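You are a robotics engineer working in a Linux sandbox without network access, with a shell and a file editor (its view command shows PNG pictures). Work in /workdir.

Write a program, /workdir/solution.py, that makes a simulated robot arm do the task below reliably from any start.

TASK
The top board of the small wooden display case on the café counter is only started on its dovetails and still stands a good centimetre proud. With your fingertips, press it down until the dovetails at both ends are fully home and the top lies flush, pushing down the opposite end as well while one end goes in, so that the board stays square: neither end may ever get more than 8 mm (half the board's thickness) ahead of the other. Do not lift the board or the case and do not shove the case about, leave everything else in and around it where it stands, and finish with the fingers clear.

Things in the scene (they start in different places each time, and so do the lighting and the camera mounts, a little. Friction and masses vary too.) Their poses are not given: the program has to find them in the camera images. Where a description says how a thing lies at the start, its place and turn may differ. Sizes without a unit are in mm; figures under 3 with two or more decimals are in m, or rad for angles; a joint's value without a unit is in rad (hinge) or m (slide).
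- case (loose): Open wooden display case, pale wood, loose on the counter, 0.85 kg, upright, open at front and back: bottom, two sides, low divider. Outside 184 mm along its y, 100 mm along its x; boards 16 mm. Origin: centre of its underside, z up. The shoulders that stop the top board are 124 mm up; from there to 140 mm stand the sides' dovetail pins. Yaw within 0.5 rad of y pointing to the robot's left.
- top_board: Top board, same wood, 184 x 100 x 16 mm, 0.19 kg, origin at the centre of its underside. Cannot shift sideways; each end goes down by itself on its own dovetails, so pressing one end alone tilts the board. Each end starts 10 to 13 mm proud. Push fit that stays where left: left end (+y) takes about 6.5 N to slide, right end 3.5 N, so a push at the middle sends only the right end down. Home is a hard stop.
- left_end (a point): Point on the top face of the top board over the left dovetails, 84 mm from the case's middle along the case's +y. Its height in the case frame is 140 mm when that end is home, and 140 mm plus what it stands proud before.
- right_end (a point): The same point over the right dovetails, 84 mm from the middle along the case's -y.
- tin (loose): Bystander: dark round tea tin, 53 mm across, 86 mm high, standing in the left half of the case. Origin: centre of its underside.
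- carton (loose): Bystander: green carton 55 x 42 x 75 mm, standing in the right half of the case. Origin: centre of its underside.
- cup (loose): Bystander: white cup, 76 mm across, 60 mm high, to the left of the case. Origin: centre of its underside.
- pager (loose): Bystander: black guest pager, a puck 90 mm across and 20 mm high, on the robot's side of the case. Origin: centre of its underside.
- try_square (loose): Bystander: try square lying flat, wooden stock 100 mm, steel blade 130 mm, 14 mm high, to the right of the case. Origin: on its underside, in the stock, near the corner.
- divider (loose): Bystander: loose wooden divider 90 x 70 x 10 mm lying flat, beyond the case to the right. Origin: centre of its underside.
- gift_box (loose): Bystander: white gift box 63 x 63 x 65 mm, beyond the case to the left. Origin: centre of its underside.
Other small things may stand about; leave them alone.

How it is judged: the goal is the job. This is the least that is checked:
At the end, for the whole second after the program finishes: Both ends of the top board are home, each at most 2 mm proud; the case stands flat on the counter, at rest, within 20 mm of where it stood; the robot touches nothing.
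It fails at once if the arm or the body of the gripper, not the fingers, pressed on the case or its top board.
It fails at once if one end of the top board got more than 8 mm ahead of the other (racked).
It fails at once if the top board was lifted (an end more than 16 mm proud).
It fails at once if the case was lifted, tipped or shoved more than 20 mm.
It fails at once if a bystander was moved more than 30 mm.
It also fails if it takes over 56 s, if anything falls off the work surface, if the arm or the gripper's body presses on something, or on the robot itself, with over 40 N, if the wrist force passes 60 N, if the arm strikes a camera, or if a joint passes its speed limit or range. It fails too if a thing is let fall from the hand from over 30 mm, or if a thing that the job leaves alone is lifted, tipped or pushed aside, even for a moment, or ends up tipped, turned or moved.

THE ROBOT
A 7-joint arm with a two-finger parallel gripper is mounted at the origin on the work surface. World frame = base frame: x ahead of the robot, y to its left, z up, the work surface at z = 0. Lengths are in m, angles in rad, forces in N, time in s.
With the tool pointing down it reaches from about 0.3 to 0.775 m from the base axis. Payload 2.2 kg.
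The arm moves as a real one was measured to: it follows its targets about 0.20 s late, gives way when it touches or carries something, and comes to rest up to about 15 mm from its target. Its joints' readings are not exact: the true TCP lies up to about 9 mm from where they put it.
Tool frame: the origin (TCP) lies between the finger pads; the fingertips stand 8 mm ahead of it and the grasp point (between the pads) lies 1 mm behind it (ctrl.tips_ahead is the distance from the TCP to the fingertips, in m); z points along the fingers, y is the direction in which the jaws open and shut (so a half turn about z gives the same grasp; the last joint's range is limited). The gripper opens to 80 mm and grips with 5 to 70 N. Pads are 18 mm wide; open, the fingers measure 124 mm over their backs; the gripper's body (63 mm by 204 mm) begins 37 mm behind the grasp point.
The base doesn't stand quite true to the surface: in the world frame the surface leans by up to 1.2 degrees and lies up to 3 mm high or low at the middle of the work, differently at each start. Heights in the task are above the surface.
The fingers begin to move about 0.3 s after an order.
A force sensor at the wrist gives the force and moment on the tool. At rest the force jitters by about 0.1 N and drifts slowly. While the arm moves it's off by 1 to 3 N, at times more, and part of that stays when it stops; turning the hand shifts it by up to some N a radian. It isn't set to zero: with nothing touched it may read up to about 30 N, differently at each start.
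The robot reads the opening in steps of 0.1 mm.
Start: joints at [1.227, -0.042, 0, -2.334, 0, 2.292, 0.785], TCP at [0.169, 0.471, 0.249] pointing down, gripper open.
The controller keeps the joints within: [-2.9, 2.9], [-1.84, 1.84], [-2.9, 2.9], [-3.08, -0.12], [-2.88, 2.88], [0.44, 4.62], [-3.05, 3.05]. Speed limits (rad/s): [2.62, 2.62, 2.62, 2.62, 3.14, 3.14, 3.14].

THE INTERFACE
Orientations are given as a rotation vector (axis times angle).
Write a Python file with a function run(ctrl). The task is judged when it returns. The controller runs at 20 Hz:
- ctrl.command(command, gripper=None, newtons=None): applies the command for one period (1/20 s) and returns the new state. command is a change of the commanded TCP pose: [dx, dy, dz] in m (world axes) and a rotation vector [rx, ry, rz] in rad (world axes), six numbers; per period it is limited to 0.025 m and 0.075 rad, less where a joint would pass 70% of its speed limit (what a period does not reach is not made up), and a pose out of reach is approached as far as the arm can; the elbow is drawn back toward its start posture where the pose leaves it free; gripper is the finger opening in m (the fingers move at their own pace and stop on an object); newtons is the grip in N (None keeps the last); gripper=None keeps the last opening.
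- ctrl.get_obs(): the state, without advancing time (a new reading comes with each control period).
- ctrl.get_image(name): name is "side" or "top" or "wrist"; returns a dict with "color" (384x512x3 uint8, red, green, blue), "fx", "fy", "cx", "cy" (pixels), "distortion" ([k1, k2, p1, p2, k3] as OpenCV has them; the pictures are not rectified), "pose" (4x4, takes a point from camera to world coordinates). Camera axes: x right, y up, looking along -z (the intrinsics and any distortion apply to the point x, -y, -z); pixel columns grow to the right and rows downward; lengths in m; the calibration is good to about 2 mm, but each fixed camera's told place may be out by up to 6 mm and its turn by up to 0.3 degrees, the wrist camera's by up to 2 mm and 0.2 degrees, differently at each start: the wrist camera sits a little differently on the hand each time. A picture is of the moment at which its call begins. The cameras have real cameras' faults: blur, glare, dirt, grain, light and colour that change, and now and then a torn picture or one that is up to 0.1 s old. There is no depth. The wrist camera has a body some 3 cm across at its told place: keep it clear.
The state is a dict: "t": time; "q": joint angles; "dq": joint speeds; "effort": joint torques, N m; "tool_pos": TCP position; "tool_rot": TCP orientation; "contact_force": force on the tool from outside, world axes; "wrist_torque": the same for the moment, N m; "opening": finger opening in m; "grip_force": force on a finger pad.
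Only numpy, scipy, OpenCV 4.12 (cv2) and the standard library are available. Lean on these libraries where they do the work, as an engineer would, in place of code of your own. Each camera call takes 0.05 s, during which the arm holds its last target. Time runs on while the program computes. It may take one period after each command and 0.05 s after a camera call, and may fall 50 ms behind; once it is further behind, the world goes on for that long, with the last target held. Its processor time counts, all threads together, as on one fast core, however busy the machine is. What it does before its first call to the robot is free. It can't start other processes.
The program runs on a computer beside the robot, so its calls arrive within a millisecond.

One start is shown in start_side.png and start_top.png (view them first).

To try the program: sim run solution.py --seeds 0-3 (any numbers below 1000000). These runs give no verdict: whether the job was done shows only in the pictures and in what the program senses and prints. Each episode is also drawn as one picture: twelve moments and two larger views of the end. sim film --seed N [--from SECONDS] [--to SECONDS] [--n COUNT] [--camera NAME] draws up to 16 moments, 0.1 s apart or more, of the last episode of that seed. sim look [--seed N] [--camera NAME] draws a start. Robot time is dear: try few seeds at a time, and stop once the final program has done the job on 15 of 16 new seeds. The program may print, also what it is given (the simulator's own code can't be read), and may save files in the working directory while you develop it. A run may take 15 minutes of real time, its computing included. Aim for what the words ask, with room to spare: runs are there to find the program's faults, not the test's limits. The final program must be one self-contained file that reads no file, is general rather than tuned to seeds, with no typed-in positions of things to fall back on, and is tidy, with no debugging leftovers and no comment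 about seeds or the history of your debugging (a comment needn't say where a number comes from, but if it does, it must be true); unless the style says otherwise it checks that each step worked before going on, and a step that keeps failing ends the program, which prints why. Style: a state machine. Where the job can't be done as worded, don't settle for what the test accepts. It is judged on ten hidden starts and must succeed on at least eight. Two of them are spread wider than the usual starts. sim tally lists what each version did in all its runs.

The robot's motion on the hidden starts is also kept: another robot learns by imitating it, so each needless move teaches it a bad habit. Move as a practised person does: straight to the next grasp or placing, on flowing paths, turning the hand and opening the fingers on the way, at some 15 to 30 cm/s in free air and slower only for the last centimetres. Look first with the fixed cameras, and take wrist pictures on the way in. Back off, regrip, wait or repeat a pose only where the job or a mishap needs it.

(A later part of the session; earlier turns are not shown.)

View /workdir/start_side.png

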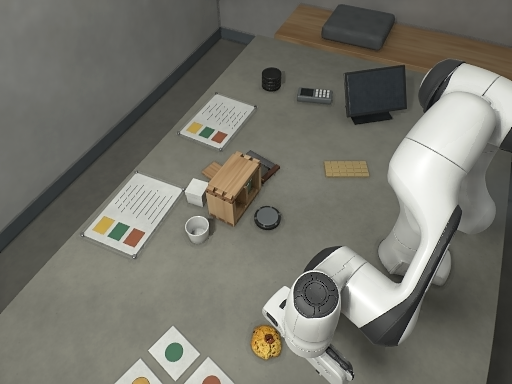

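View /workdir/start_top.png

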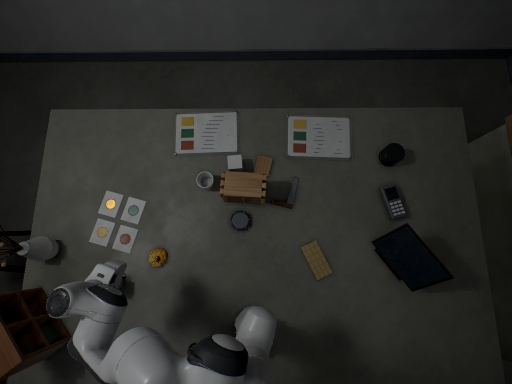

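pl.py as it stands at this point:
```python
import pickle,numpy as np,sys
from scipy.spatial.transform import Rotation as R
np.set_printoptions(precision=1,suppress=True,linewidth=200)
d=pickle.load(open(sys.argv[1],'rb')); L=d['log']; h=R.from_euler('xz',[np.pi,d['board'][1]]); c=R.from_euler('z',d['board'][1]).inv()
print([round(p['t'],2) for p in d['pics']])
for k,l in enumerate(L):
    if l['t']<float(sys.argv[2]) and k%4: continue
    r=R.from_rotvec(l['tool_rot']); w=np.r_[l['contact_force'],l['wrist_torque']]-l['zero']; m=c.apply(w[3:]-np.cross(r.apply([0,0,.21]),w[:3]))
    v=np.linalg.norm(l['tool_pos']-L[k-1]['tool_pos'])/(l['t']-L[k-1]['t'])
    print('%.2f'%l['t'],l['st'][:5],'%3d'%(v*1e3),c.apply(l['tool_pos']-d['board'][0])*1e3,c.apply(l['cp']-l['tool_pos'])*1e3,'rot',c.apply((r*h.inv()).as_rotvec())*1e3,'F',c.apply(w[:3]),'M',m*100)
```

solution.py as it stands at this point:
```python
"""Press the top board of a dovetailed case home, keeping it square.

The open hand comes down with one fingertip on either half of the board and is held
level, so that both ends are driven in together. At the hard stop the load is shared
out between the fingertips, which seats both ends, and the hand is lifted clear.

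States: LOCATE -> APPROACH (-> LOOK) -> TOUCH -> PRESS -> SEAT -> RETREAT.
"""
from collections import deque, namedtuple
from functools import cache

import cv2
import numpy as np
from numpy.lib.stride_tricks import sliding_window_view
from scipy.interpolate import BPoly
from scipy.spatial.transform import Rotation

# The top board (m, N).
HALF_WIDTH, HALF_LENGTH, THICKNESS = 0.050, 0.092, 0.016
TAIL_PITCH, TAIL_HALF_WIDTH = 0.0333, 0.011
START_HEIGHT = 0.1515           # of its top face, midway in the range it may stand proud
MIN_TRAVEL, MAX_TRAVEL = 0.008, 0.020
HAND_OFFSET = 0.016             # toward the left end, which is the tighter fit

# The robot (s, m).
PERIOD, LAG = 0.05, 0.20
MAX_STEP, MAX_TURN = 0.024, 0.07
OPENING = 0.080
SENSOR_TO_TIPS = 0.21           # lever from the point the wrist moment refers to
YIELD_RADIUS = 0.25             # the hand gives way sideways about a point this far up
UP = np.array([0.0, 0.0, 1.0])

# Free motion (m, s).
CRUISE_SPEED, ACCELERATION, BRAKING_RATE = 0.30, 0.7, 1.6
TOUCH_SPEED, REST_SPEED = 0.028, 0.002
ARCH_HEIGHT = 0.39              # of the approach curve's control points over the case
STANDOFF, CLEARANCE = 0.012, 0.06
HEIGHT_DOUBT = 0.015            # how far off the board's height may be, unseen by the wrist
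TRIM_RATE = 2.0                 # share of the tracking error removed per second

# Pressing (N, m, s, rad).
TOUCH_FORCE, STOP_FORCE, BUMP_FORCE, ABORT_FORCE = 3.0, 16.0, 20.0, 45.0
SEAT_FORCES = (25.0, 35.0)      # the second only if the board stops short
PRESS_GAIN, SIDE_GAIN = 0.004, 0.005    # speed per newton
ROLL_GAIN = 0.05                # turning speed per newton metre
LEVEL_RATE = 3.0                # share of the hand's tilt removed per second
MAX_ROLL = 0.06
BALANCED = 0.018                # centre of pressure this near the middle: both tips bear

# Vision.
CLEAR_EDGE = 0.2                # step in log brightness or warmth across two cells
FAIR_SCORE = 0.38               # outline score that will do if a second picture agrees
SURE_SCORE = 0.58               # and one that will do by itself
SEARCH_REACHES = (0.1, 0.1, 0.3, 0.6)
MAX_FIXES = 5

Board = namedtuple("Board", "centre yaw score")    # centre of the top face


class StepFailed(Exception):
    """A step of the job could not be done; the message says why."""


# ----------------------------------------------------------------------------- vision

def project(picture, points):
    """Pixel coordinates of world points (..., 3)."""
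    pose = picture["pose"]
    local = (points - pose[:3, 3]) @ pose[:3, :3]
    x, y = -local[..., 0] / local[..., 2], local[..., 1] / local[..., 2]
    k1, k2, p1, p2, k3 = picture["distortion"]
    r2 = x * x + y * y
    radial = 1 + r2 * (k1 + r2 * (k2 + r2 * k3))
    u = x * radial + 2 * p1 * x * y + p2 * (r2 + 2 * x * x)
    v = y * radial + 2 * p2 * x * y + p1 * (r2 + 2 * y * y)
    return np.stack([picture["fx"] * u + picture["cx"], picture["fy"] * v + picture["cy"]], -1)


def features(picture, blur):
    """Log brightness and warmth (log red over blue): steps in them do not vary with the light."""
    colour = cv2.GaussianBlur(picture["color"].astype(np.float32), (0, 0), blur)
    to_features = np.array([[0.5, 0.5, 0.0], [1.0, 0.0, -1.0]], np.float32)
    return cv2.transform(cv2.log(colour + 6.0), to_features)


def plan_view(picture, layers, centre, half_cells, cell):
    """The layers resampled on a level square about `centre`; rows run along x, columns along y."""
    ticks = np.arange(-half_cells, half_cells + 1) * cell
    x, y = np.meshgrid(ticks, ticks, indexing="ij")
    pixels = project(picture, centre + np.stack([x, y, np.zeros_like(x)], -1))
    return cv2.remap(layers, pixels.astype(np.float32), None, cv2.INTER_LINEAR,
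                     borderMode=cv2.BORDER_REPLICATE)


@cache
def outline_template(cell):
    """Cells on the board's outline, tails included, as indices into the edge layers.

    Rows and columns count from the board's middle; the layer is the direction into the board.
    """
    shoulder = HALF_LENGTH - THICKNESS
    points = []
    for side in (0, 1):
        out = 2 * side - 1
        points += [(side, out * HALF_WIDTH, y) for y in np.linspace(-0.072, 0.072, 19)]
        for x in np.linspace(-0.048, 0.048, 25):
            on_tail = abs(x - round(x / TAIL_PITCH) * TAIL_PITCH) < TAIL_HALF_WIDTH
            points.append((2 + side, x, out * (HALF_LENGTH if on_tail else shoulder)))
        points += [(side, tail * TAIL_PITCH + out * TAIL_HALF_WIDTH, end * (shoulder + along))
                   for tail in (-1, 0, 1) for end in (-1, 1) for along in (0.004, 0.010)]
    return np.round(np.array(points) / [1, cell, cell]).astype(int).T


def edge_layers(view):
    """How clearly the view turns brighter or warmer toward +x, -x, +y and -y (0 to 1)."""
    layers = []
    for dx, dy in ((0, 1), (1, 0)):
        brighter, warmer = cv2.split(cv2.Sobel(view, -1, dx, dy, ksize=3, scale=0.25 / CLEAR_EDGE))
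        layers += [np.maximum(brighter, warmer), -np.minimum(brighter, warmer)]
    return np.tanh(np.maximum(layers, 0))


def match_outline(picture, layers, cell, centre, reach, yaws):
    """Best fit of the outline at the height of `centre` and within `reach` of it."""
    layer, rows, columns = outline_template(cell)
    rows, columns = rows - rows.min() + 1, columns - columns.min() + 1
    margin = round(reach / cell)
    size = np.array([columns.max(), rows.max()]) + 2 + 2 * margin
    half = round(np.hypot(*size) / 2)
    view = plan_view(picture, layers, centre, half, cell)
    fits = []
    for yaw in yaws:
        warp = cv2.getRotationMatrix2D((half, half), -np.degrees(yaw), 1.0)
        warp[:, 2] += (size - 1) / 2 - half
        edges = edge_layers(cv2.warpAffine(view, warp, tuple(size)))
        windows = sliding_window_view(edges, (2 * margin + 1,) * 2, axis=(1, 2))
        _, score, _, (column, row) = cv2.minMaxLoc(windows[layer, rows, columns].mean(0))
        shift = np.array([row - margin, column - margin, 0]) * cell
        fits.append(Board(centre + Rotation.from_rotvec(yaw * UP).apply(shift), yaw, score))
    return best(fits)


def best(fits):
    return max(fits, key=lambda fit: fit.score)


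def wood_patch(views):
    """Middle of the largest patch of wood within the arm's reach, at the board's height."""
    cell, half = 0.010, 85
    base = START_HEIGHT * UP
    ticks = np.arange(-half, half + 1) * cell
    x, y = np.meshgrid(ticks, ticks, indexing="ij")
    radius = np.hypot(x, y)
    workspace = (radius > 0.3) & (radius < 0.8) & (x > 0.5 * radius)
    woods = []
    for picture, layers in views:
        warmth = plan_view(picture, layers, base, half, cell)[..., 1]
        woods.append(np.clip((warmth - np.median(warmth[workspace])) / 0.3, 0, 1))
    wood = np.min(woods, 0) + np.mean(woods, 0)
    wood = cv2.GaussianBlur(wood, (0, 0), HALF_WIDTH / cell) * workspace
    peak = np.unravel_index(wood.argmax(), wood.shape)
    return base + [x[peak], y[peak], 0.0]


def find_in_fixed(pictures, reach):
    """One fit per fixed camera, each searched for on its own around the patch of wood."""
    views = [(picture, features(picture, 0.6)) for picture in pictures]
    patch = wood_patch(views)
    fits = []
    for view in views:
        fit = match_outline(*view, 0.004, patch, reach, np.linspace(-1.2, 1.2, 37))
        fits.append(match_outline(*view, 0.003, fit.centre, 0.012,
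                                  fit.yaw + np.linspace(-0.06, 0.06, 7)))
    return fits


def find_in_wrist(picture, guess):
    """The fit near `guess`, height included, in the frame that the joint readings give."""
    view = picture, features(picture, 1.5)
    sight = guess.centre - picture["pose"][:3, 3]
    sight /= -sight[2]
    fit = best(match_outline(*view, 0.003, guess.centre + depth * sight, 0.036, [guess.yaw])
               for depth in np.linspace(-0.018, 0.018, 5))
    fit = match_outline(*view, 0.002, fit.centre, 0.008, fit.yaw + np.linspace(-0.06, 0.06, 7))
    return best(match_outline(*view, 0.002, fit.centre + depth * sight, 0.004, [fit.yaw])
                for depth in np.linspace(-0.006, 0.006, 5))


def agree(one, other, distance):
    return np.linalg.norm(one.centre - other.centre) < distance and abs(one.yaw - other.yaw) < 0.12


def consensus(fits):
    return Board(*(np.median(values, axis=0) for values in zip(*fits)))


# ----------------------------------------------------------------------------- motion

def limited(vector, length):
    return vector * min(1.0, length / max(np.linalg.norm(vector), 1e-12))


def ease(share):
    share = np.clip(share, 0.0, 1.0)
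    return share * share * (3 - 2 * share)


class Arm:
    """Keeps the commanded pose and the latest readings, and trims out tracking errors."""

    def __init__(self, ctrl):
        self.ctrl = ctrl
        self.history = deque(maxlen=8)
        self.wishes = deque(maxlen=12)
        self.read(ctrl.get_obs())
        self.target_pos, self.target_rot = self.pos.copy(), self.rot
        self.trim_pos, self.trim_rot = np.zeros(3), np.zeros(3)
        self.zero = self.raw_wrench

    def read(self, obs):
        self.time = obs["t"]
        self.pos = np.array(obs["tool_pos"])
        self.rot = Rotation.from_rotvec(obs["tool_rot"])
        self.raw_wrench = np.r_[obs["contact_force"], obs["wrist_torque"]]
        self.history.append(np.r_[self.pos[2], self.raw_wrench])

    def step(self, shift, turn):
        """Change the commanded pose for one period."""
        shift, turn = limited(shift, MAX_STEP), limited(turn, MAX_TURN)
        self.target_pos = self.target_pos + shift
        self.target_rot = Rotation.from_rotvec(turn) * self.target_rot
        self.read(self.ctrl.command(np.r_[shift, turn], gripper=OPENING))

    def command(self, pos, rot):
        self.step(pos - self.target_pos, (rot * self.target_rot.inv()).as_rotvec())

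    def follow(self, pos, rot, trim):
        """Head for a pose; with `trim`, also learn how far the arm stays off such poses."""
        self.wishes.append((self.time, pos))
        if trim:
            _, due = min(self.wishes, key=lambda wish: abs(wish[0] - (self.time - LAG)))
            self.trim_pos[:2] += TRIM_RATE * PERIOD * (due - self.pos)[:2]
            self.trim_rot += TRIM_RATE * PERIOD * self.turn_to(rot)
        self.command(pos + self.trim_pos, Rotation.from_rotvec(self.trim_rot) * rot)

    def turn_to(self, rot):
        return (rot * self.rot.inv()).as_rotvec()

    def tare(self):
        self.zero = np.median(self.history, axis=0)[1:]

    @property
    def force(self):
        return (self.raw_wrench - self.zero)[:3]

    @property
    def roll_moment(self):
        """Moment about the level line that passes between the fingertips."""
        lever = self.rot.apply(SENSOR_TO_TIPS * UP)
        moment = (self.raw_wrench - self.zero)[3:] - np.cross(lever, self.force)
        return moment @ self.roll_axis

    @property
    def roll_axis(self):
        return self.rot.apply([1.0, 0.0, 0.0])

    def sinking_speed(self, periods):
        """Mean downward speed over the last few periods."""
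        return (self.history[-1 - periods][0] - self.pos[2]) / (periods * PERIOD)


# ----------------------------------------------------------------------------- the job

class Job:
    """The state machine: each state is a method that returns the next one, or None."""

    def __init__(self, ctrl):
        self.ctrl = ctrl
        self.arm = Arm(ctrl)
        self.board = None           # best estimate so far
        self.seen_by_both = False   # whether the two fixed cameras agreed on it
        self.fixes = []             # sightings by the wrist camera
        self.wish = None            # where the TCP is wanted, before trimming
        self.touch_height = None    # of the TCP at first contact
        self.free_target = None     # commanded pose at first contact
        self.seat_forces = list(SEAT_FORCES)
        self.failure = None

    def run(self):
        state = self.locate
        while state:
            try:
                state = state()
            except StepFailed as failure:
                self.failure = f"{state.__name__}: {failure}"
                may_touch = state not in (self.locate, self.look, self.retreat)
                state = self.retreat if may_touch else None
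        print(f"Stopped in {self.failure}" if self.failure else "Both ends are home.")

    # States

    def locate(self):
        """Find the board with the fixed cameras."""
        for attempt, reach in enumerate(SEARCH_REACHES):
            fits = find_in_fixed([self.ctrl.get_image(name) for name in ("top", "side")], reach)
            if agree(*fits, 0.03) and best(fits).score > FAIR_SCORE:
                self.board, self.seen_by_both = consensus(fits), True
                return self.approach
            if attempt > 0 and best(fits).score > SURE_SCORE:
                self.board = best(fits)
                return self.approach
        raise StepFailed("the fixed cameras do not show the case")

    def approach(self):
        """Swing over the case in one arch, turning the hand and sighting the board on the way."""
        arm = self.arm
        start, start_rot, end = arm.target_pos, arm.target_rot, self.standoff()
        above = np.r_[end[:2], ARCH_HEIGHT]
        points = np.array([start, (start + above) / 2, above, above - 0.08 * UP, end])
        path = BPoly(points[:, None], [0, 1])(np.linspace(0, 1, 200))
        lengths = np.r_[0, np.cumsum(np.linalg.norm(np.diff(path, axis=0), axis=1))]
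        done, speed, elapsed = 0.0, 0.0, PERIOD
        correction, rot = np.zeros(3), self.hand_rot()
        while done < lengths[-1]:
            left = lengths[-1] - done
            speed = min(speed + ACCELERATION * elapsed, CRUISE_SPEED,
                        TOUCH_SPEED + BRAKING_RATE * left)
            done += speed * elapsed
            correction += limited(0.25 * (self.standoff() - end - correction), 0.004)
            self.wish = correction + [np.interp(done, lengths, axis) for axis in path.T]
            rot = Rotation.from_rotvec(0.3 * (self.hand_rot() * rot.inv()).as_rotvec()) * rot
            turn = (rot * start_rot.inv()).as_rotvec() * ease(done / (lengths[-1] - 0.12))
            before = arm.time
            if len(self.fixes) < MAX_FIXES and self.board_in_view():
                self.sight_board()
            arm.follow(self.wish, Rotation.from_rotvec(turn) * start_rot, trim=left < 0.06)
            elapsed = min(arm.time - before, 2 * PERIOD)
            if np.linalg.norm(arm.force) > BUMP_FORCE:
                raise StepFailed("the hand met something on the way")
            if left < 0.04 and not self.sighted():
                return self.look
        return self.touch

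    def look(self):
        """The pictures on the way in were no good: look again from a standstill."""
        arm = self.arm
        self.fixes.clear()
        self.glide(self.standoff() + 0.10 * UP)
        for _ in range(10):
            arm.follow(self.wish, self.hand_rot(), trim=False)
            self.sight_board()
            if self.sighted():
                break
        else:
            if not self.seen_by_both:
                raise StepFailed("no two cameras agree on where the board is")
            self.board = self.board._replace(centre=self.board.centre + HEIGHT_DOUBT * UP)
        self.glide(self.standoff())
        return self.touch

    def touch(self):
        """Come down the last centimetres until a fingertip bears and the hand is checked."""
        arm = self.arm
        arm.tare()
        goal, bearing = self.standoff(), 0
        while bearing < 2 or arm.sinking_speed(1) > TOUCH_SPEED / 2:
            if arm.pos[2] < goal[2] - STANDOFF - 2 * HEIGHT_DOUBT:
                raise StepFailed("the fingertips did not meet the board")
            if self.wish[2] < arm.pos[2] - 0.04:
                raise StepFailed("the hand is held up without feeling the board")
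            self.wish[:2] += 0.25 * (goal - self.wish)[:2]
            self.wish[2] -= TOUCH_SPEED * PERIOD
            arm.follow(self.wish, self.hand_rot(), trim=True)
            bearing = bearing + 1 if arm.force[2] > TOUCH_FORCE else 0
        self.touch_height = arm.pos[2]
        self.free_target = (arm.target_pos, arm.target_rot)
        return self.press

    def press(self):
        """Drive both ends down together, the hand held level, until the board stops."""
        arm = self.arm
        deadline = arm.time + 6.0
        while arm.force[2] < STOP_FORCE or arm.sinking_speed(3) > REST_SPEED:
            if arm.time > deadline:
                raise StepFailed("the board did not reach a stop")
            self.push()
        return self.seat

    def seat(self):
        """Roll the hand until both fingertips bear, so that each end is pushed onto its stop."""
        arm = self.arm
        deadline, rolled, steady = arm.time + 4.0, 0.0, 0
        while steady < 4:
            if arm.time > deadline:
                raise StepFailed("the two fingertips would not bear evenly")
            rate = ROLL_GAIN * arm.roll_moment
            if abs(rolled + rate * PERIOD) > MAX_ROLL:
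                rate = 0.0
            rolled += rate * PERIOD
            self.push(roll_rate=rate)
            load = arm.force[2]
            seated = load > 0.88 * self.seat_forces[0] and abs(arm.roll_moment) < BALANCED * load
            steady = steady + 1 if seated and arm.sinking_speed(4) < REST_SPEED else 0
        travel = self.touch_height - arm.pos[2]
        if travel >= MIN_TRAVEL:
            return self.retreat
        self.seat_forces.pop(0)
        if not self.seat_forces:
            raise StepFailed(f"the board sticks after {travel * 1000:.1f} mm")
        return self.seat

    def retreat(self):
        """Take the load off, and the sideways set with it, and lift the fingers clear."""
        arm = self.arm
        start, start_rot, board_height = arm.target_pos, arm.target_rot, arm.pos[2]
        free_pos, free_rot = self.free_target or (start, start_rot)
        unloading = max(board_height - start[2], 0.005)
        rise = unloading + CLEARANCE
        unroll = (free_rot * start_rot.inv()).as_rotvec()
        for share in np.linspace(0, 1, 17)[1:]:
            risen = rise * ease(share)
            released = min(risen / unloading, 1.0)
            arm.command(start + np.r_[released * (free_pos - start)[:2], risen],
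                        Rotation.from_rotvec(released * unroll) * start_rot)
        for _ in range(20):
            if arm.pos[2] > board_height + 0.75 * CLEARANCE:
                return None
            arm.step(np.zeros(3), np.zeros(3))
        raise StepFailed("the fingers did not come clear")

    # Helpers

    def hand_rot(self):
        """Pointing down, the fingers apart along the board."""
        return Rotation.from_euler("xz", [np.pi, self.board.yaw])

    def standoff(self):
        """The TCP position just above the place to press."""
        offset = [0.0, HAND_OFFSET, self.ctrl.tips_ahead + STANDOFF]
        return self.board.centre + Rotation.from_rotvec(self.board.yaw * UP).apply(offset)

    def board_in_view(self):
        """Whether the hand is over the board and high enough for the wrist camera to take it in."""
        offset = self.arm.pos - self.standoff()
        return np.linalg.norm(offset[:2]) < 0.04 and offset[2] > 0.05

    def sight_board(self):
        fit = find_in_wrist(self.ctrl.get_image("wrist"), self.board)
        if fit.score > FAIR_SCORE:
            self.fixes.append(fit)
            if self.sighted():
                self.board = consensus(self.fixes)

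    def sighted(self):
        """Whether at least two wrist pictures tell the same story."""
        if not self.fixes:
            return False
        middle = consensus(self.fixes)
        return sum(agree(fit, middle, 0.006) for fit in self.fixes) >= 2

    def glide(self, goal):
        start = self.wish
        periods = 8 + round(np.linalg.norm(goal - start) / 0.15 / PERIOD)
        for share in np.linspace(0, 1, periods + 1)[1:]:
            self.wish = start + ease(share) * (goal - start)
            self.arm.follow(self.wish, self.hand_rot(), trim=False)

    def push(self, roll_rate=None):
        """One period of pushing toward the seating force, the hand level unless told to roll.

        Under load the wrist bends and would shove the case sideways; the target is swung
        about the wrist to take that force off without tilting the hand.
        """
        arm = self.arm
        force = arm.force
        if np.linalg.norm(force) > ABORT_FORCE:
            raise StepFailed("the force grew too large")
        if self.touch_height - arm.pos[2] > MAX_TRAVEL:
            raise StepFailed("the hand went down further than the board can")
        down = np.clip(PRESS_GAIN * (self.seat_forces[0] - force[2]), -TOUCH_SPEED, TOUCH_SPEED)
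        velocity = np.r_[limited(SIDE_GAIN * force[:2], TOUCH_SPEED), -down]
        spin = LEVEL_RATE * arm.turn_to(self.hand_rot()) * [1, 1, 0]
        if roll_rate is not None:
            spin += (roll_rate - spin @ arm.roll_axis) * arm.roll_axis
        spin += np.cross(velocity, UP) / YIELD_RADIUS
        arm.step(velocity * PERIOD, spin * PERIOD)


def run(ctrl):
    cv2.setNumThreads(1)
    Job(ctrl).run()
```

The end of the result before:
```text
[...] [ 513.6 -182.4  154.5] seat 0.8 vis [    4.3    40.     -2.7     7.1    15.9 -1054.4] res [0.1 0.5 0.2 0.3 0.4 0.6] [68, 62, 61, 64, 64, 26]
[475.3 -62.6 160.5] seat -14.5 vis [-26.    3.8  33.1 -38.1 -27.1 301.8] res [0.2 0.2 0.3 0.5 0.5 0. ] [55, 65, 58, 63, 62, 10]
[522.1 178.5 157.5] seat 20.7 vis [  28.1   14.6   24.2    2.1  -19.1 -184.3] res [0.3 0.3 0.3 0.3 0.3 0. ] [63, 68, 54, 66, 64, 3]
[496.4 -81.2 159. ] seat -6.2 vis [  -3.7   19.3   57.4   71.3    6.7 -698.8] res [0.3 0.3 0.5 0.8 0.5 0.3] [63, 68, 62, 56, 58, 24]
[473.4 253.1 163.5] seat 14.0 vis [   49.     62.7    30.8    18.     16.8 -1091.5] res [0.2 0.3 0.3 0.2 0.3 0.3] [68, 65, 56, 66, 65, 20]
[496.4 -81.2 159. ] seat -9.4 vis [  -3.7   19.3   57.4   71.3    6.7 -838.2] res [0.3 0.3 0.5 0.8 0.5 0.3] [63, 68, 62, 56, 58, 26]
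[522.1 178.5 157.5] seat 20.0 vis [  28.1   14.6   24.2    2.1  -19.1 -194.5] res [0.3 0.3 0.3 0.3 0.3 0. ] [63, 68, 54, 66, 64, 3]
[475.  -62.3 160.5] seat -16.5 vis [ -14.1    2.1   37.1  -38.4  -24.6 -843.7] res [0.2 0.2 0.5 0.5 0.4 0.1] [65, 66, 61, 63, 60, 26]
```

```bash
cd /workdir; python3 - <<'E'
s=open('solution.py').read()
def rep(a,b):
    global s
    assert s.count(a)==1,a
    s=s.replace(a,b)
rep('MIN_TRAVEL, MAX_TRAVEL = 0.008, 0.020\n','''FIRST_STOP_TRAVEL = 0.006       # least travel of the hand before one end can be home
MIN_TRAVEL, MAX_TRAVEL = 0.008, 0.020   # and its range with both ends home
''')
rep('MAX_ROLL = 0.06\n','MAX_ROLL, UNLOADED_RISE = 0.06, 0.008\n')
a=s.index('    def press('); b=s.index('    def retreat(')
s=s[:a]+'''    def press(self):
        """Drive both ends down together, the hand held level, until the board stops."""
        arm = self.arm
        deadline = arm.time + 3.5
        while arm.time < deadline:
            self.push()
            stopped = arm.force[2] > STOP_FORCE and arm.sinking_speed(3) < REST_SPEED
            if stopped and self.travel() > FIRST_STOP_TRAVEL:
                return self.seat
        return self.press_harder("the board sticks")

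    def seat(self):
        """Roll the hand until both fingertips bear, so that each end is pushed onto its stop."""
        arm = self.arm
        deadline, steady = arm.time + 4.0, 0
        while steady < 4:
            if arm.time > deadline:
                return self.press_harder("the two fingertips do not bear evenly")
            roll = -arm.turn_to(self.hand_rot()) @ arm.roll_axis
            may_roll = roll * np.sign(arm.roll_moment) < MAX_ROLL
            self.push(roll_rate=ROLL_GAIN * arm.roll_moment if may_roll else 0.0)
            load = arm.force[2]
            seated = load > 0.88 * self.seat_forces[0] and abs(arm.roll_moment) < BALANCED * load
            steady = steady + 1 if seated and arm.sinking_speed(4) < REST_SPEED else 0
        if self.travel() < MIN_TRAVEL:
            return self.press_harder("the board stops short")
        self.outcome = (f"Both ends are home: pressed {self.travel() * 1000:.1f} mm, seated with "
                        f"{load:.0f} N, the hand {np.degrees(roll):+.1f} degrees off level.")
        return self.retreat

'''+s[b:]
rep('''        self.failure = None
''','''        self.outcome = None
''')
rep('self.failure = f"{state.__name__}: {failure}"','self.outcome = f"Stopped in {state.__name__}: {failure}."')
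rep('print(f"Stopped in {self.failure}" if self.failure else "Both ends are home.")','print(self.outcome)')
rep('''        unloading = max(board_height - start[2], 0.005)
        rise = unloading + CLEARANCE
''','''        sunk = max(board_height - start[2], 0.0)
        rise = sunk + CLEARANCE
''')
rep('min(risen / unloading, 1.0)','min(risen / (sunk + UNLOADED_RISE), 1.0)')
rep('self.touch_height - arm.pos[2] > MAX_TRAVEL','self.travel() > MAX_TRAVEL')
rep('''    def push(self''','''    def travel(self):
        return self.touch_height - self.arm.pos[2]

    def press_harder(self, trouble):
        """Go back to pressing with the next larger force, if there is one."""
        self.seat_forces.pop(0)
        if not self.seat_forces:
            raise StepFailed(f"{trouble} after {self.travel() * 1000:.1f} mm")
        return self.press

    def push(self''')
rep('MAX_ROLL, UNLOADED_RISE = 0.06, 0.008\n','MAX_ROLL = 0.06\nUNLOADED_RISE = 0.008           # of the target above the board when the load is gone\n')
rep('until a fingertip bears and the hand is checked.','until a fingertip bears and the hand slows.')
open('solution.py','w').write(s)
E
cat solution.py wrap.txt > dev.py; sim run dev.py --seeds 8-12 | grep -v -e drawn
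# blind wrist camera
sed "s/s.pics.append(dict(p,name=n,t=t)); return p/s.pics.append(dict(p,name=n,t=t)); return dict(p,color=p['color']*0+255) if n=='wrist' else p/" dev.py > dev_blind.py; sim run dev_blind.py --seeds 13
# pretend the board stops short
sed "s/^FIRST_STOP_TRAVEL = 0.006/FIRST_STOP_TRAVEL = 0.018/" dev.py > dev_stick.py; sim run dev_stick.py --seeds 14
```

```text
seed 8: ran (8.47 s, 0.07 s of it while the program computed)
  peaks (forces smoothed over 0.04 s; joint_speed as a share of its limit): {'wrist_N': 27.61, 'joint_speed': 0.19}
  printed:
    Both ends are home: pressed 12.5 mm, seated with 27 N, the hand -0.5 degrees off level.
    data/run_1799217823981530.pkl
    states [('approach', 0.22), ('touch', 3.27), ('press', 4.07), ('seat', 5.17), ('retreat', 6.27)]
     fix [516.8 107.1 157.5] -0.067 0.92
     fix [518.5 104.7 151.5] -0.087 0.88
     fix [516.7 109.5 157.5] -0.077 0.94
     fix [516.9 108.1 157.5] -0.077 0.95
     fix [517.  109.6 157.5] -0.077 0.94
    travel 12.5 touch-vs-vision -2.4 xy err [1.5 0.4] slip [-0.8  0.7] slideF 17.5 Fz 26.9 side 3.9 rot slide [ 6.6 -6.9  0.1] seat [-8.5 -5.2 -8.4] rack~2.5 mm
seed 9: ran (8.45 s)
  peaks (forces smoothed over 0.04 s; joint_speed as a share of its limit): {'wrist_N': 27.04, 'joint_speed': 0.21}
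  printed:
    Both ends are home: pressed 13.2 mm, seated with 26 N, the hand -1.0 degrees off level.
    data/run_1799217817119622.pkl
    states [('approach', 0.15), ('touch', 3.45), ('press', 4.25), ('seat', 5.3), ('retreat', 6.25)]
     fix [525.7  -1.9 160.5] -0.107 0.93
     fix [526.2  -2.1 160.5] -0.107 0.94
     fix [525.   -2.7 157.5] -0.127 0.91
     fix [524.6  -2.9 157.5] -0.127 0.88
     fix [525.2  -2.4 156. ] -0.117 0.86
    travel 13.2 touch-vs-vision -2.4 xy err [ 2.  -0.1] slip [-0.9  0.8] slideF 17.5 Fz 26.4 side 5.0 rot slide [ 7.8 -6.2  2.6] seat [-17.8  -3.4  -8.6] rack~4.3 mm
seed 10: ran (8.2 s)
  peaks (forces smoothed over 0.04 s; joint_speed as a share of its limit): {'wrist_N': 24.36, 'joint_speed': 0.18}
  printed:
    Both ends are home: pressed 11.7 mm, seated with 25 N, the hand -0.1 degrees off level.
    data/run_1799217821368107.pkl
    states [('approach', 0.15), ('touch', 3.1), ('press', 3.85), ('seat', 4.9), ('retreat', 6.0)]
     fix [469.3  92.5 154.5] 0.353 0.89
     fix [465.9  98.7 160.5] 0.353 0.95
     fix [467.2  99.4 160.5] 0.333 0.95
     fix [467.4 100.4 154.5] 0.353 0.95
     fix [466.6 101.  157.5] 0.353 0.89
    travel 11.7 touch-vs-vision 0.5 xy err [0.9 0.1] slip [-0.8  0.3] slideF 9.1 Fz 24.8 side 7.3 rot slide [ 1.  -1.4 -1.4] seat [-0.8 -3.5 -3.8] rack~0.3 mm
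seed 11: ran (9.01 s, 0.36 s of it while the program computed)
  peaks (forces smoothed over 0.04 s; joint_speed as a share of its limit): {'wrist_N': 26.67, 'joint_speed': 0.24}
  printed:
    Both ends are home: pressed 11.9 mm, seated with 26 N, the hand -0.5 degrees off level.
    data/run_1799217825433832.pkl
    states [('approach', 0.51), ('touch', 4.01), ('press', 4.86), ('seat', 5.91), ('retreat', 6.81)]
     fix [484.7 -95.6 157.5] -0.48 0.96
     fix [481.8 -96.  154.5] -0.48 0.96
     fix [483.2 -95.8 156. ] -0.48 0.96
     fix [482.1 -96.  153. ] -0.48 0.95
     fix [483.6 -94.1 155.2] -0.48 0.91
    travel 11.9 touch-vs-vision -3.0 xy err [ 2.9 -0.7] slip [-0.4  0.6] slideF 18.2 Fz 25.6 side 3.9 rot slide [ 2.4 -5.3  0.6] seat [-7.8 -3.5 -6.8] rack~1.7 mm
seed 12: ran (7.85 s)
  peaks (forces smoothed over 0.04 s; joint_speed as a share of its limit): {'wrist_N': 23.63, 'joint_speed': 0.26}
  printed:
    Both ends are home: pressed 11.3 mm, seated with 23 N, the hand -0.4 degrees off level.
    data/run_1799217836357877.pkl
    states [('approach', 0.15), ('touch', 3.05), ('press', 3.85), ('seat', 4.9), ('retreat', 5.65)]
     fix [512.  163.4 154.5] -0.23 0.92
     fix [512.5 165.7 157.5] -0.21 0.93
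     fix [510.3 165.  156. ] -0.2 0.91
     fix [510.4 166.1 150. ] -0.21 0.89
     fix [510.2 165.5 155.2] -0.21 0.92
    travel 11.3 touch-vs-vision -1.6 xy err [1.  0.5] slip [-0.8  0.6] slideF 15.9 Fz 23.1 side 2.8 rot slide [ 7.7 -1.8 -0.8] seat [ -7.3   3.7 -11.5] rack~2.5 mm
5 run
seed 13: ran (10.65 s)
  peaks (forces smoothed over 0.04 s; joint_speed as a share of its limit): {'wrist_N': 25.34, 'joint_speed': 0.27}
  printed:
    Both ends are home: pressed 12.0 mm, seated with 25 N, the hand +0.3 degrees off level.
    data/run_1799217872764358.pkl
    states [('approach', 0.15), ('look', 2.4), ('touch', 5.2), ('press', 6.25), ('seat', 7.45), ('retreat', 8.45)]
    travel 12.0 touch-vs-vision -9.5 xy err [-0.4  0.3] slip [-0.5  0.2] slideF 15.9 Fz 25.5 side 4.8 rot slide [ 0.1  1.3 -1.4] seat [ 5.7 -3.1  0.7] rack~-0.9 mm
seed 13 drawn, picture: /workdir/pics/film_30_13.png
1 run
seed 14: ran (13.55 s)
  peaks (forces smoothed over 0.04 s; joint_speed as a share of its limit): {'wrist_N': 35.69, 'joint_speed': 0.22}
  printed:
    Stopped in press: the board sticks after 11.8 mm.
    data/run_1799217898270847.pkl
    states [('approach', 0.15), ('touch', 3.5), ('press', 4.3), ('retreat', 11.3)]
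     fix [480.2 -51.1 157.5] -0.257 0.9
     fix [481.1 -49.4 157.5] -0.257 0.9
     fix [480.6 -51.  154.5] -0.257 0.84
     fix [479.1 -49.1 151.5] -0.257 0.87
     fix [479.5 -50.  156. ] -0.257 0.84
seed 14 drawn, picture: /workdir/pics/film_31_14.png
1 run
```

```bash
cd /workdir; python3 pl.py data/run_1799217817119622.pkl 4.0 | grep -E "touch|press" | tail -28; python3 pl.py data/run_1799217836357877.pkl 3.6 | grep -E "touch|press"|tail -26
```

```text
3.60 touch  22 [-0.  15.5 20. ] [ 7.   2.3 -5.6] rot [-2.   2.5 -5.9] F [-0.1  0.4  0.5] M [-6.5 -0.7 -0.3]
3.80 touch  24 [ 0.9 16.1 15.6] [ 5.9  1.7 -6.8] rot [-0.2  0.6 -3.2] F [ 0.1 -0.1 -0.2] M [2.7 3.4 1.1]
4.00 touch  27 [ 1.6 16.2 10.3] [ 4.8  1.5 -7.1] rot [ 0.   0.2 -1.3] F [ 0.2  0.8 -0. ] M [-15.8   7.3  -0.2]
4.05 touch  27 [ 1.7 16.2  8.9] [ 4.5  1.5 -7.1] rot [ 0.   0.2 -1. ] F [-0.1  0.7 -0.1] M [-13.9  -0.4  -0.2]
4.10 touch  27 [ 1.8 16.2  7.5] [ 4.2  1.5 -7.1] rot [ 0.1  0.3 -0.8] F [-0.1  0.1 -0.4] M [-1.7 -2.2 -0.4]
4.15 touch  24 [ 1.9 16.2  6.2] [ 3.9  1.4 -7.3] rot [ 0.2  0.3 -0.7] F [-1.6  0.   3.5] M [-34.4   5.   -7.4]
4.20 touch  12 [ 1.9 16.2  5.6] [ 3.7  1.5 -8.1] rot [ 0.6  0.7 -1. ] F [-2.   0.2  3.5] M [-27.4  -1.6  -8.2]
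4.25 press   4 [ 2.  16.2  5.4] [ 3.2  1.6 -9.2] rot [ 1.3  0.8 -1.3] F [-2.1 -0.2  3.7] M [-19.5  -0.   -8.3]
4.30 press   4 [ 2.  16.1  5.2] [  2.7   1.5 -10.4] rot [ 2.   1.  -1.5] F [-2.3 -0.1  4.1] M [-24.6  -3.3  -8.9]
4.35 press   6 [ 2.  16.1  4.9] [  2.1   1.5 -11.5] rot [ 2.6  1.3 -1.8] F [-1.8  0.1  4.1] M [-28.1   1.   -7.3]
4.40 press  10 [ 1.9 16.1  4.4] [  1.7   1.6 -12.4] rot [ 3.1  1.6 -2. ] F [-1.9  0.1  4.1] M [-29.   -5.7  -5.8]
4.45 press  14 [ 1.9 16.   3.6] [  1.2   1.6 -13.1] rot [ 3.4  2.1 -2.2] F [-1.1  0.1  4. ] M [-32.    3.6  -4.6]
4.50 press  14 [ 2.  16.   2.9] [  0.9   1.7 -13.8] rot [ 3.8  2.3 -2.4] F [-3.  -0.4  7.9] M [ 5.4 -6.2  0.8]
4.55 press   3 [ 1.9 16.   2.8] [  0.2   1.6 -15. ] rot [ 4.4  2.6 -2.4] F [-2.5 -0.3  7.9] M [-0.4  3.2  1.4]
4.60 press   1 [ 1.9 16.   2.7] [ -0.4   1.5 -16.3] rot [ 5.1  2.8 -2.5] F [-2.6 -0.7  8.1] M [ 4.6 -0.6  2.3]
4.65 press   1 [ 1.9 16.   2.6] [ -1.1   1.4 -17.7] rot [ 5.8  3.  -2.5] F [-2.  -0.9  8.5] M [8.  3.4 3.8]
4.70 press   2 [ 1.9 16.   2.5] [ -1.5   1.1 -19. ] rot [ 6.4  3.3 -2.6] F [-1.6 -1.1  8.4] M [14.   3.5  5.7]
4.75 press   5 [ 1.8 16.   2.3] [ -1.9   0.9 -20.1] rot [ 6.9  3.5 -2.7] F [-1.3 -1.   8.6] M [13.4  6.1  7.1]
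4.80 press   9 [ 1.8 16.   1.8] [ -2.2   0.6 -21. ] rot [ 7.3  3.8 -2.8] F [-1.2 -1.   8.7] M [13.7  1.6  9.7]
4.85 press  14 [ 1.8 16.   1. ] [ -2.5   0.3 -21.7] rot [ 7.5  4.2 -2.8] F [-1.2 -0.7  8.6] M [6.8 1.1 9.7]
4.90 press  18 [ 1.8 16.1  0.1] [ -2.8   0.1 -22.2] rot [ 7.5  4.6 -2.8] F [-0.7 -0.3  9.1] M [-0.4  9.3  9.5]
4.95 press  22 [ 1.8 16.1 -1. ] [ -3.   -0.  -22.5] rot [ 7.5  5.  -2.7] F [-1.2 -0.6  9.1] M [ 7.7 -3.   7.8]
5.00 press  24 [ 1.8 16.2 -2.2] [ -3.3  -0.3 -22.6] rot [ 7.3  5.4 -2.6] F [-0.9 -0.8  8.6] M [11.3  3.8  6.5]
5.05 press  26 [ 1.8 16.2 -3.6] [ -3.5  -0.5 -22.7] rot [ 7.2  5.8 -2.5] F [-0.9 -0.8  8.4] M [13.4  1.6  4.4]
5.10 press  26 [ 1.8 16.3 -4.9] [ -3.8  -0.8 -22.8] rot [ 7.   6.1 -2.3] F [-3.5 -0.3 18.2] M [-100.5   13.2  -16. ]
5.15 press   1 [ 1.8 16.3 -5. ] [ -4.7  -0.8 -24. ] rot [ 7.3  6.  -2.4] F [-4.6  0.2 16.1] M [-73.9   4.1 -19.6]
5.20 press   0 [ 1.8 16.3 -5. ] [ -5.8  -0.8 -25.4] rot [ 7.5  6.1 -2.5] F [-4.9 -0.3 17.5] M [-84.6   2.7 -20.3]
5.25 press   0 [ 1.8 16.3 -5. ] [ -7.   -0.9 -26.8] rot [ 7.8  6.2 -2.6] F [-4.8 -0.6 18.5] M [-93.1   9.1 -21.5]
3.60 touch  29 [ 1.3 17.  10.6] [-0.5  1.4 -7.4] rot [ 1.2  0.9 -0.6] F [0.  0.2 0.6] M [-5.9  1.7  0. ]
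3.65 touch  29 [ 1.1 16.9  9.2] [-0.4  1.5 -7.4] rot [ 1.5  1.  -0.6] F [ 0.3 -0.   1.4] M [-0.7  7.8  0.8]
3.70 touch  28 [ 0.9 16.8  7.7] [-0.3  1.5 -7.4] rot [ 1.8  1.1 -0.6] F [ 0.7 -0.1  1.2] M [ 1.1 17.  -0.5]
3.75 touch  21 [ 0.9 16.7  6.7] [-0.4  1.4 -7.7] rot [ 2.3  0.8 -0.7] F [-0.8 -0.8  4.1] M [-26.8   2.4  -2.7]
3.80 touch   5 [ 0.9 16.7  6.4] [-0.5  1.4 -8.8] rot [ 3.   0.8 -1. ] F [-1.6 -1.1  5.3] M [-19.1   1.9  -1.2]
3.85 press   1 [ 0.9 16.7  6.3] [ -0.9   1.1 -10.1] rot [ 3.6  1.  -1.2] F [-1.8 -1.   5.5] M [-19.5   3.4   1. ]
3.90 press   2 [ 0.9 16.7  6.2] [ -1.3   0.9 -11.4] rot [ 4.3  1.2 -1.3] F [-2.  -1.2  6.5] M [-13.4   4.2   4.2]
3.95 press   2 [ 0.9 16.7  6.1] [ -1.8   0.6 -12.7] rot [ 5.   1.3 -1.2] F [-2.2 -1.4  7.9] M [-7.2  5.2  5.4]
4.00 press   1 [ 0.8 16.6  6. ] [ -2.3   0.3 -14. ] rot [ 5.5  1.6 -1.2] F [-2.3 -1.5  8.7] M [-3.3  1.4  5.7]
4.05 press   1 [ 0.8 16.6  5.9] [ -2.9  -0.1 -15.3] rot [ 6.1  1.9 -1.3] F [-2.1 -1.3  8.6] M [-3.2 -4.4  7.8]
4.10 press   2 [ 0.8 16.6  5.8] [ -3.4  -0.4 -16.6] rot [ 6.6  2.1 -1.4] F [-1.4 -1.   8.8] M [-3.1 -0.4  9.5]
4.15 press   2 [ 0.8 16.6  5.7] [ -3.7  -0.6 -17.9] rot [ 7.2  2.1 -1.5] F [-0.9 -1.1  8.3] M [ 3.2 -3.  10.7]
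4.20 press   2 [ 0.7 16.6  5.5] [ -3.9  -0.9 -19.2] rot [ 7.8  2.1 -1.6] F [-0.4 -0.7  8.6] M [-1.4 -2.6 12.4]
4.25 press   4 [ 0.7 16.6  5.3] [ -4.   -1.1 -20.4] rot [ 8.4  1.9 -1.7] F [ 0.1 -0.3  8.7] M [-7.   3.  14.9]
4.30 press   7 [ 0.7 16.6  5. ] [ -4.   -1.1 -21.4] rot [ 8.9  1.9 -1.8] F [ 0.2 -0.4  8.9] M [-4.2  3.4 15.7]
4.35 press  11 [ 0.7 16.6  4.4] [ -3.9  -1.3 -22.2] rot [ 9.2  1.8 -1.8] F [ 0.3 -0.3  8.4] M [-5.5  4.  17.5]
4.40 press  16 [ 0.7 16.6  3.6] [ -3.8  -1.4 -22.8] rot [ 9.4  1.8 -1.8] F [ 0.5 -0.6  8.9] M [ 0.3  6.3 18.7]
4.45 press  20 [ 0.7 16.7  2.6] [ -3.7  -1.6 -23.2] rot [ 9.5  1.8 -1.8] F [ 0.3 -0.6  9.6] M [ 2.5  1.6 17.9]
4.50 press  23 [ 0.7 16.8  1.4] [ -3.7  -1.8 -23.4] rot [ 9.4  1.9 -1.7] F [ 0.1 -0.8  9.2] M [ 4.3 -3.4 18.1]
4.55 press  26 [ 0.8 16.8  0.1] [ -3.7  -2.  -23.5] rot [ 9.2  2.  -1.6] F [ 0.1 -0.6  9.4] M [ 4.4 -3.6 16.2]
4.60 press  28 [ 0.8 16.9 -1.3] [ -3.7  -2.2 -23.5] rot [ 8.9  2.1 -1.5] F [ 0.1 -0.7  9.4] M [ 5.6 -5.7 16.3]
4.65 press  29 [ 0.8 16.9 -2.8] [ -3.7  -2.4 -23.4] rot [ 8.6  2.3 -1.5] F [-0.2 -0.3 10.5] M [-13.6  -6.4  13.6]
4.70 press  11 [ 0.8 16.9 -3.4] [ -3.7  -2.6 -24.3] rot [ 8.5  2.1 -1.2] F [-1.  -0.9 15.5] M [-82.3   4.4  -2.9]
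4.75 press   0 [ 0.8 16.9 -3.4] [ -4.   -2.8 -25.7] rot [ 8.5  2.2 -1. ] F [-1.3 -0.8 15.5] M [-80.3   5.1  -5.9]
4.80 press   0 [ 0.8 16.9 -3.4] [ -4.3  -3.  -27. ] rot [ 8.2  2.  -0.3] F [-1.9 -0.8 15.9] M [-85.    4.2  -7.7]
4.85 press   0 [ 0.8 16.9 -3.4] [ -4.7  -3.2 -28.4] rot [7.7 1.8 0.8] F [-2.2 -1.3 16.5] M [-80.    6.  -10.2]
```

```bash
cd /workdir; sed -i 's/^LEVEL_RATE = 3.0 /LEVEL_RATE = 5.0 /; s/^HAND_OFFSET = 0.016 /HAND_OFFSET = 0.018 /' solution.py; cat solution.py wrap.txt > dev.py; sim run dev.py --seeds 9,12,15 | grep -v -e drawn -e fix | tee out.txt; python3 pl.py $(grep -m1 -o 'data/.*pkl' out.txt) 4.2 | tail -58
```

```text
seed 9: ran (8.45 s)
  peaks (forces smoothed over 0.04 s; joint_speed as a share of its limit): {'wrist_N': 26.12, 'joint_speed': 0.21}
  printed:
    Both ends are home: pressed 13.2 mm, seated with 24 N, the hand -1.0 degrees off level.
    data/run_1799217944775764.pkl
    states [('approach', 0.15), ('touch', 3.45), ('press', 4.35), ('seat', 5.4), ('retreat', 6.25)]
    travel 13.2 touch-vs-vision -5.3 xy err [ 2.2 -0. ] slip [-0.9  0.8] slideF 16.7 Fz 24.2 side 4.7 rot slide [ 4.2 -4.6 -1.1] seat [-17.2   1.8  -8. ] rack~3.6 mm
seed 12: ran (8.05 s)
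  peaks (forces smoothed over 0.04 s; joint_speed as a share of its limit): {'wrist_N': 23.65, 'joint_speed': 0.26}
  printed:
    Both ends are home: pressed 11.3 mm, seated with 23 N, the hand -0.4 degrees off level.
    data/run_1799217945032916.pkl
    states [('approach', 0.15), ('touch', 3.05), ('press', 3.9), ('seat', 5.3), ('retreat', 5.85)]
    travel 11.3 touch-vs-vision -3.8 xy err [2.  0.9] slip [-0.7  0.5] slideF 15.0 Fz 23.5 side 2.9 rot slide [-0.4  1.5 -5. ] seat [-7.   3.6 -8.8] rack~1.1 mm
seed 15: ran (8.4 s)
  peaks (forces smoothed over 0.04 s; joint_speed as a share of its limit): {'wrist_N': 24.8, 'joint_speed': 0.21}
  printed:
    Both ends are home: pressed 11.9 mm, seated with 25 N, the hand +0.5 degrees off level.
    data/run_1799217945486471.pkl
    states [('approach', 0.15), ('touch', 3.35), ('press', 4.15), ('seat', 5.25), ('retreat', 6.2)]
    travel 11.9 touch-vs-vision -2.4 xy err [3.5 1.5] slip [-0.3  0.5] slideF 17.2 Fz 25.2 side 6.8 rot slide [-3.8  0.5 -1.2] seat [ 9.8 -5.8  1.5] rack~-2.3 mm
3 run
4.25 touch  24 [ 2.2 18.3  3.3] [ 3.9  1.5 -7.2] rot [ 0.1  0.4 -0.3] F [-1.7 -0.7  3.8] M [-20.7   2.3  -8.5]
4.30 touch  12 [ 2.2 18.2  2.7] [ 3.7  1.5 -8. ] rot [ 0.5  0.8 -0.5] F [-2.   0.1  4.1] M [-22.5  -2.5  -8.3]
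4.35 press   4 [ 2.2 18.2  2.5] [ 3.2  1.5 -9.2] rot [ 1.1  0.9 -0.8] F [-2.   0.1  4.1] M [-25.2   2.1  -8.7]
4.40 press   3 [ 2.2 18.2  2.3] [  2.7   1.6 -10.4] rot [ 1.8  1.1 -1.1] F [-2.3  0.1  4. ] M [-28.1  -4.7  -8.7]
4.45 press   5 [ 2.2 18.2  2. ] [  2.1   1.6 -11.5] rot [ 2.4  1.3 -1.3] F [-1.8  0.1  4.2] M [-29.2   0.5  -8.2]
4.50 press   9 [ 2.2 18.1  1.6] [  1.7   1.7 -12.5] rot [ 2.9  1.7 -1.5] F [-2.  -0.   4.3] M [-28.4  -8.1  -7.1]
4.55 press  13 [ 2.2 18.1  0.9] [  1.2   1.7 -13.2] rot [ 3.3  2.1 -1.7] F [-1.3 -0.2  4.8] M [-27.6   2.4  -5.6]
4.60 press  16 [ 2.2 18.1  0.1] [  0.8   1.7 -13.7] rot [ 3.6  2.4 -1.9] F [-2.7 -0.4  8.3] M [7.5 6.  0.1]
4.65 press   5 [ 2.2 18.1 -0.2] [  0.2   1.6 -14.9] rot [ 4.2  2.7 -2.1] F [-2.4 -0.9  8.1] M [7.  4.9 3.1]
4.70 press   1 [ 2.2 18.1 -0.3] [ -0.4   1.4 -16.2] rot [ 4.8  2.9 -2.2] F [-2.3 -1.3  8.1] M [11.   5.4  5.3]
4.75 press   1 [ 2.2 18.1 -0.3] [ -1.    1.  -17.6] rot [ 5.4  3.1 -2.2] F [-2.  -1.2  8.5] M [10.   4.7  8.2]
4.80 press   2 [ 2.2 18.1 -0.4] [ -1.4   0.7 -18.9] rot [ 5.9  3.3 -2.4] F [-1.9 -1.3  8.7] M [13.2  3.3 10.8]
4.85 press   5 [ 2.1 18.1 -0.7] [ -1.9   0.4 -20. ] rot [ 6.3  3.5 -2.5] F [-1.8 -1.1  8.6] M [ 7.9  2.3 12.4]
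4.90 press   9 [ 2.1 18.1 -1.2] [ -2.3   0.1 -20.9] rot [ 6.6  3.8 -2.5] F [-1.3 -0.7  9. ] M [ 2.2  8.7 14.1]
4.95 press  14 [ 2.1 18.1 -1.9] [ -2.6  -0.1 -21.6] rot [ 6.7  4.1 -2.5] F [-1.6 -0.9  9.1] M [ 7.2 -2.4 13.7]
5.00 press  18 [ 2.1 18.2 -2.9] [ -3.   -0.4 -22. ] rot [ 6.6  4.4 -2.4] F [-1.2 -1.   8.7] M [10.8  3.4 12.4]
5.05 press  22 [ 2.1 18.2 -4. ] [ -3.3  -0.7 -22.3] rot [ 6.5  4.6 -2.3] F [-1.1 -1.   8.5] M [11.8  1.  10.2]
5.10 press  25 [ 2.1 18.3 -5.3] [ -3.6  -1.  -22.4] rot [ 6.3  4.7 -2.2] F [-0.8 -0.5  9. ] M [3.4 4.9 6.3]
5.15 press  26 [ 2.  18.3 -6.6] [ -3.8  -1.2 -22.5] rot [ 6.1  4.7 -2. ] F [-1.  -0.8  9. ] M [12.9 -2.7  4.4]
5.20 press  26 [ 2.1 18.4 -7.9] [ -4.   -1.4 -22.6] rot [ 5.9  4.5 -1.8] F [-4.  -0.3 17.4] M [-85.5  -4.1 -13.7]
5.25 press   3 [ 2.1 18.4 -8.1] [ -5.   -1.5 -23.8] rot [ 5.5  4.4 -1. ] F [-4.7 -0.3 15.7] M [-75.4   5.5 -21.3]
5.30 press   1 [ 2.  18.4 -8.1] [ -6.1  -1.6 -25.2] rot [ 5.1  4.5 -0.1] F [-4.7 -0.2 16.7] M [-81.9   6.8 -21. ]
5.35 press   2 [ 1.9 18.4 -8.2] [ -7.2  -1.7 -26.5] rot [4.2 4.6 1.1] F [-4.6 -0.1 17.5] M [-87.6   7.  -21.1]
5.40 seat   2 [ 1.8 18.4 -8.3] [ -8.3  -1.7 -27.8] rot [3.1 4.7 2. ] F [-3.5 -0.4 17.4] M [-78.6   9.5 -22.4]
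5.45 seat   2 [ 1.8 18.4 -8.4] [ -9.1  -1.8 -29.1] rot [2.1 4.8 2.5] F [-2.1 -0.  16.5] M [-74.3   5.2 -20.1]
5.50 seat   2 [ 1.7 18.5 -8.4] [ -9.5  -1.9 -30.4] rot [1.1 4.9 2.9] F [-1.1 -0.1 15.5] M [-59.4  -3.6 -19. ]
5.55 seat   2 [ 1.7 18.5 -8.6] [ -9.8  -1.9 -31.7] rot [0.1 4.5 3.2] F [-0.3  0.1 16.2] M [-62.5   8.6 -17.3]
5.60 seat   4 [ 1.6 18.5 -8.8] [ -9.8  -1.9 -32.9] rot [-1.5  4.1  4. ] F [-0.8  0.  17. ] M [-70.5   2.4 -13.3]
5.65 seat   4 [ 1.5 18.6 -9. ] [ -9.9  -2.  -34.1] rot [-3.2  3.4  5. ] F [-1.3 -0.1 17.7] M [-75.7  -3.3 -10.7]
5.70 seat   5 [ 1.5 18.6 -9.2] [-10.2  -2.  -35.3] rot [-5.2  2.6  6.1] F [-1.1 -0.3 18.2] M [-78.1   6.4  -9.3]
5.75 seat   6 [ 1.4 18.7 -9.5] [-10.4  -2.2 -36.3] rot [-7.1  1.5  7.2] F [-1.  -0.2 18.9] M [-82.4   9.   -9.1]
5.80 seat   7 [ 1.3 18.8 -9.9] [-10.6  -2.3 -37.2] rot [-9.1  0.5  7.9] F [-0.9  0.1 18.9] M [-87.    8.4  -8.6]
5.85 seat   5 [  1.3  18.8 -10.2] [-10.8  -2.3 -38.1] rot [-11.3  -0.4   8.2] F [-2.2  0.3 20.8] M [-103.7    3.1  -12.8]
5.90 seat   2 [  1.3  18.9 -10.3] [-11.3  -2.3 -38.9] rot [-13.5  -1.    8.2] F [-1.7  0.3 20.9] M [-101.2    4.3  -11.1]
5.95 seat   2 [  1.3  18.9 -10.4] [-11.7  -2.3 -39.6] rot [-15.5  -1.6   8.1] F [-1.9 -0.5 22.3] M [-63.2   5.5  -7.8]
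6.00 seat   0 [  1.3  18.9 -10.4] [-12.2  -2.4 -40.1] rot [-16.3  -1.8   8. ] F [-2.3 -0.7 22.6] M [-17.3   2.7  -3.2]
6.05 seat   0 [  1.3  18.9 -10.4] [-12.8  -2.6 -40.5] rot [-16.6  -1.8   8.1] F [-2.2 -0.4 22.8] M [-9.4  7.  -2.1]
6.10 seat   0 [  1.3  18.9 -10.4] [-13.3  -2.7 -41. ] rot [-16.9  -1.8   8. ] F [-2.3 -0.6 23.2] M [ 8.8  5.9 -0.1]
6.15 seat   0 [  1.2  18.9 -10.5] [-13.8  -2.8 -41.3] rot [-17.1  -1.8   8. ] F [-2.3 -0.7 23.9] M [20.1  6.3  0.9]
6.20 seat   0 [  1.2  18.9 -10.5] [-14.4  -3.  -41.5] rot [-17.2  -1.8   8. ] F [-2.4 -0.7 24.2] M [22.5  5.8  0.8]
6.25 retre   0 [  1.2  18.9 -10.5] [-14.   -2.9 -40.3] rot [-17.2  -1.7   8. ] F [-2.6 -0.6 24.9] M [20.9  5.6  0.1]
6.30 retre   0 [  1.2  18.9 -10.5] [-12.7  -2.7 -37.1] rot [-17.1  -1.7   8. ] F [-2.5 -0.8 25.7] M [21.9 10.3 -0.1]
6.35 retre   0 [  1.2  18.9 -10.5] [-10.8  -2.3 -32.1] rot [-16.9  -1.6   8. ] F [-2.6 -0.8 26.3] M [7.4 6.6 0.2]
6.40 retre   1 [  1.2  18.9 -10.5] [ -8.3  -1.8 -25.7] rot [-16.5  -1.7   7.9] F [-2.  -0.4 23.5] M [-24.2   5.7   2.5]
6.45 retre   2 [  1.3  18.9 -10.4] [ -5.4  -1.2 -18.1] rot [-15.8  -1.8   7.7] F [-1.1 -0.3 20.2] M [-56.5   3.4   6.3]
6.50 retre   3 [  1.4  18.9 -10.2] [-2.2 -0.5 -9.7] rot [-15.1  -2.    7.4] F [ 0.   0.5 16.3] M [-84.6   8.8  -4.5]
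6.55 retre   5 [  1.5  18.9 -10. ] [ 1.2  0.2 -0.7] rot [-14.1  -2.3   7. ] F [-1.   0.5 12.4] M [-66.4   4.6  -7.2]
6.60 retre   6 [ 1.6 18.9 -9.7] [4.3 0.9 8.5] rot [-12.8  -2.6   6.5] F [-1.5  0.6  7.4] M [-40.   -1.   -7.1]
6.65 retre   6 [ 1.8 18.8 -9.4] [ 4.1  0.9 17.7] rot [-11.4  -3.    5.9] F [-2.   1.1  2.9] M [-27.2  -5.1  -7.1]
6.70 retre  10 [ 2.1 18.8 -9. ] [ 3.8  0.9 26.4] rot [-9.  -3.7  4.1] F [-0.2  0.3 -0.8] M [-3.2  4.9 -0.7]
6.75 retre  36 [ 3.2 18.6 -7.6] [ 2.7  1.1 33.6] rot [-7.  -6.5  2.7] F [-0.1  0.2 -1.7] M [-3.7  1.7  0.4]
6.80 retre  67 [ 4.7 18.3 -4.6] [ 1.2  1.4 38.2] rot [-5.5 -9.5  1.3] F [-0.3  0.  -1.4] M [-0.3 -4.6  1.1]
6.85 retre  98 [ 6.1 18.1  0.2] [-0.2  1.7 40. ] rot [ -4.1 -10.7   0.1] F [ 0.   0.2 -1. ] M [-2.3  2.2  0.9]
6.90 retre 129 [ 7.4 18.1  6.5] [-1.4  1.7 38.6] rot [ -2.6 -11.5  -0.8] F [ 0.7  0.5 -0.6] M [-9.6 15.4 -0.6]
6.95 retre 151 [ 8.4 18.2 14. ] [-2.5  1.5 34.3] rot [ -1.  -12.4  -1.3] F [ 0.2 -0.1  0.2] M [2.2 5.7 0.7]
7.00 retre 158 [ 9.3 18.5 21.9] [-3.4  1.3 27.6] rot [  0.8 -13.9  -1.6] F [-1.3  0.2  0.8] M [ -5.3 -26.5   1. ]
7.05 retre 150 [ 9.7 18.8 29.5] [-3.8  1.  20.1] rot [  2.6 -15.8  -1.6] F [0.3 0.7 0.2] M [-13.7   7.7  -0.5]
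7.10 retre 129 [ 9.8 19.  35.9] [-3.9  0.7 13.6] rot [  4.3 -17.9  -1.5] F [ 0.4 -0.3 -0. ] M [ 6.2 10.3  1.2]
```

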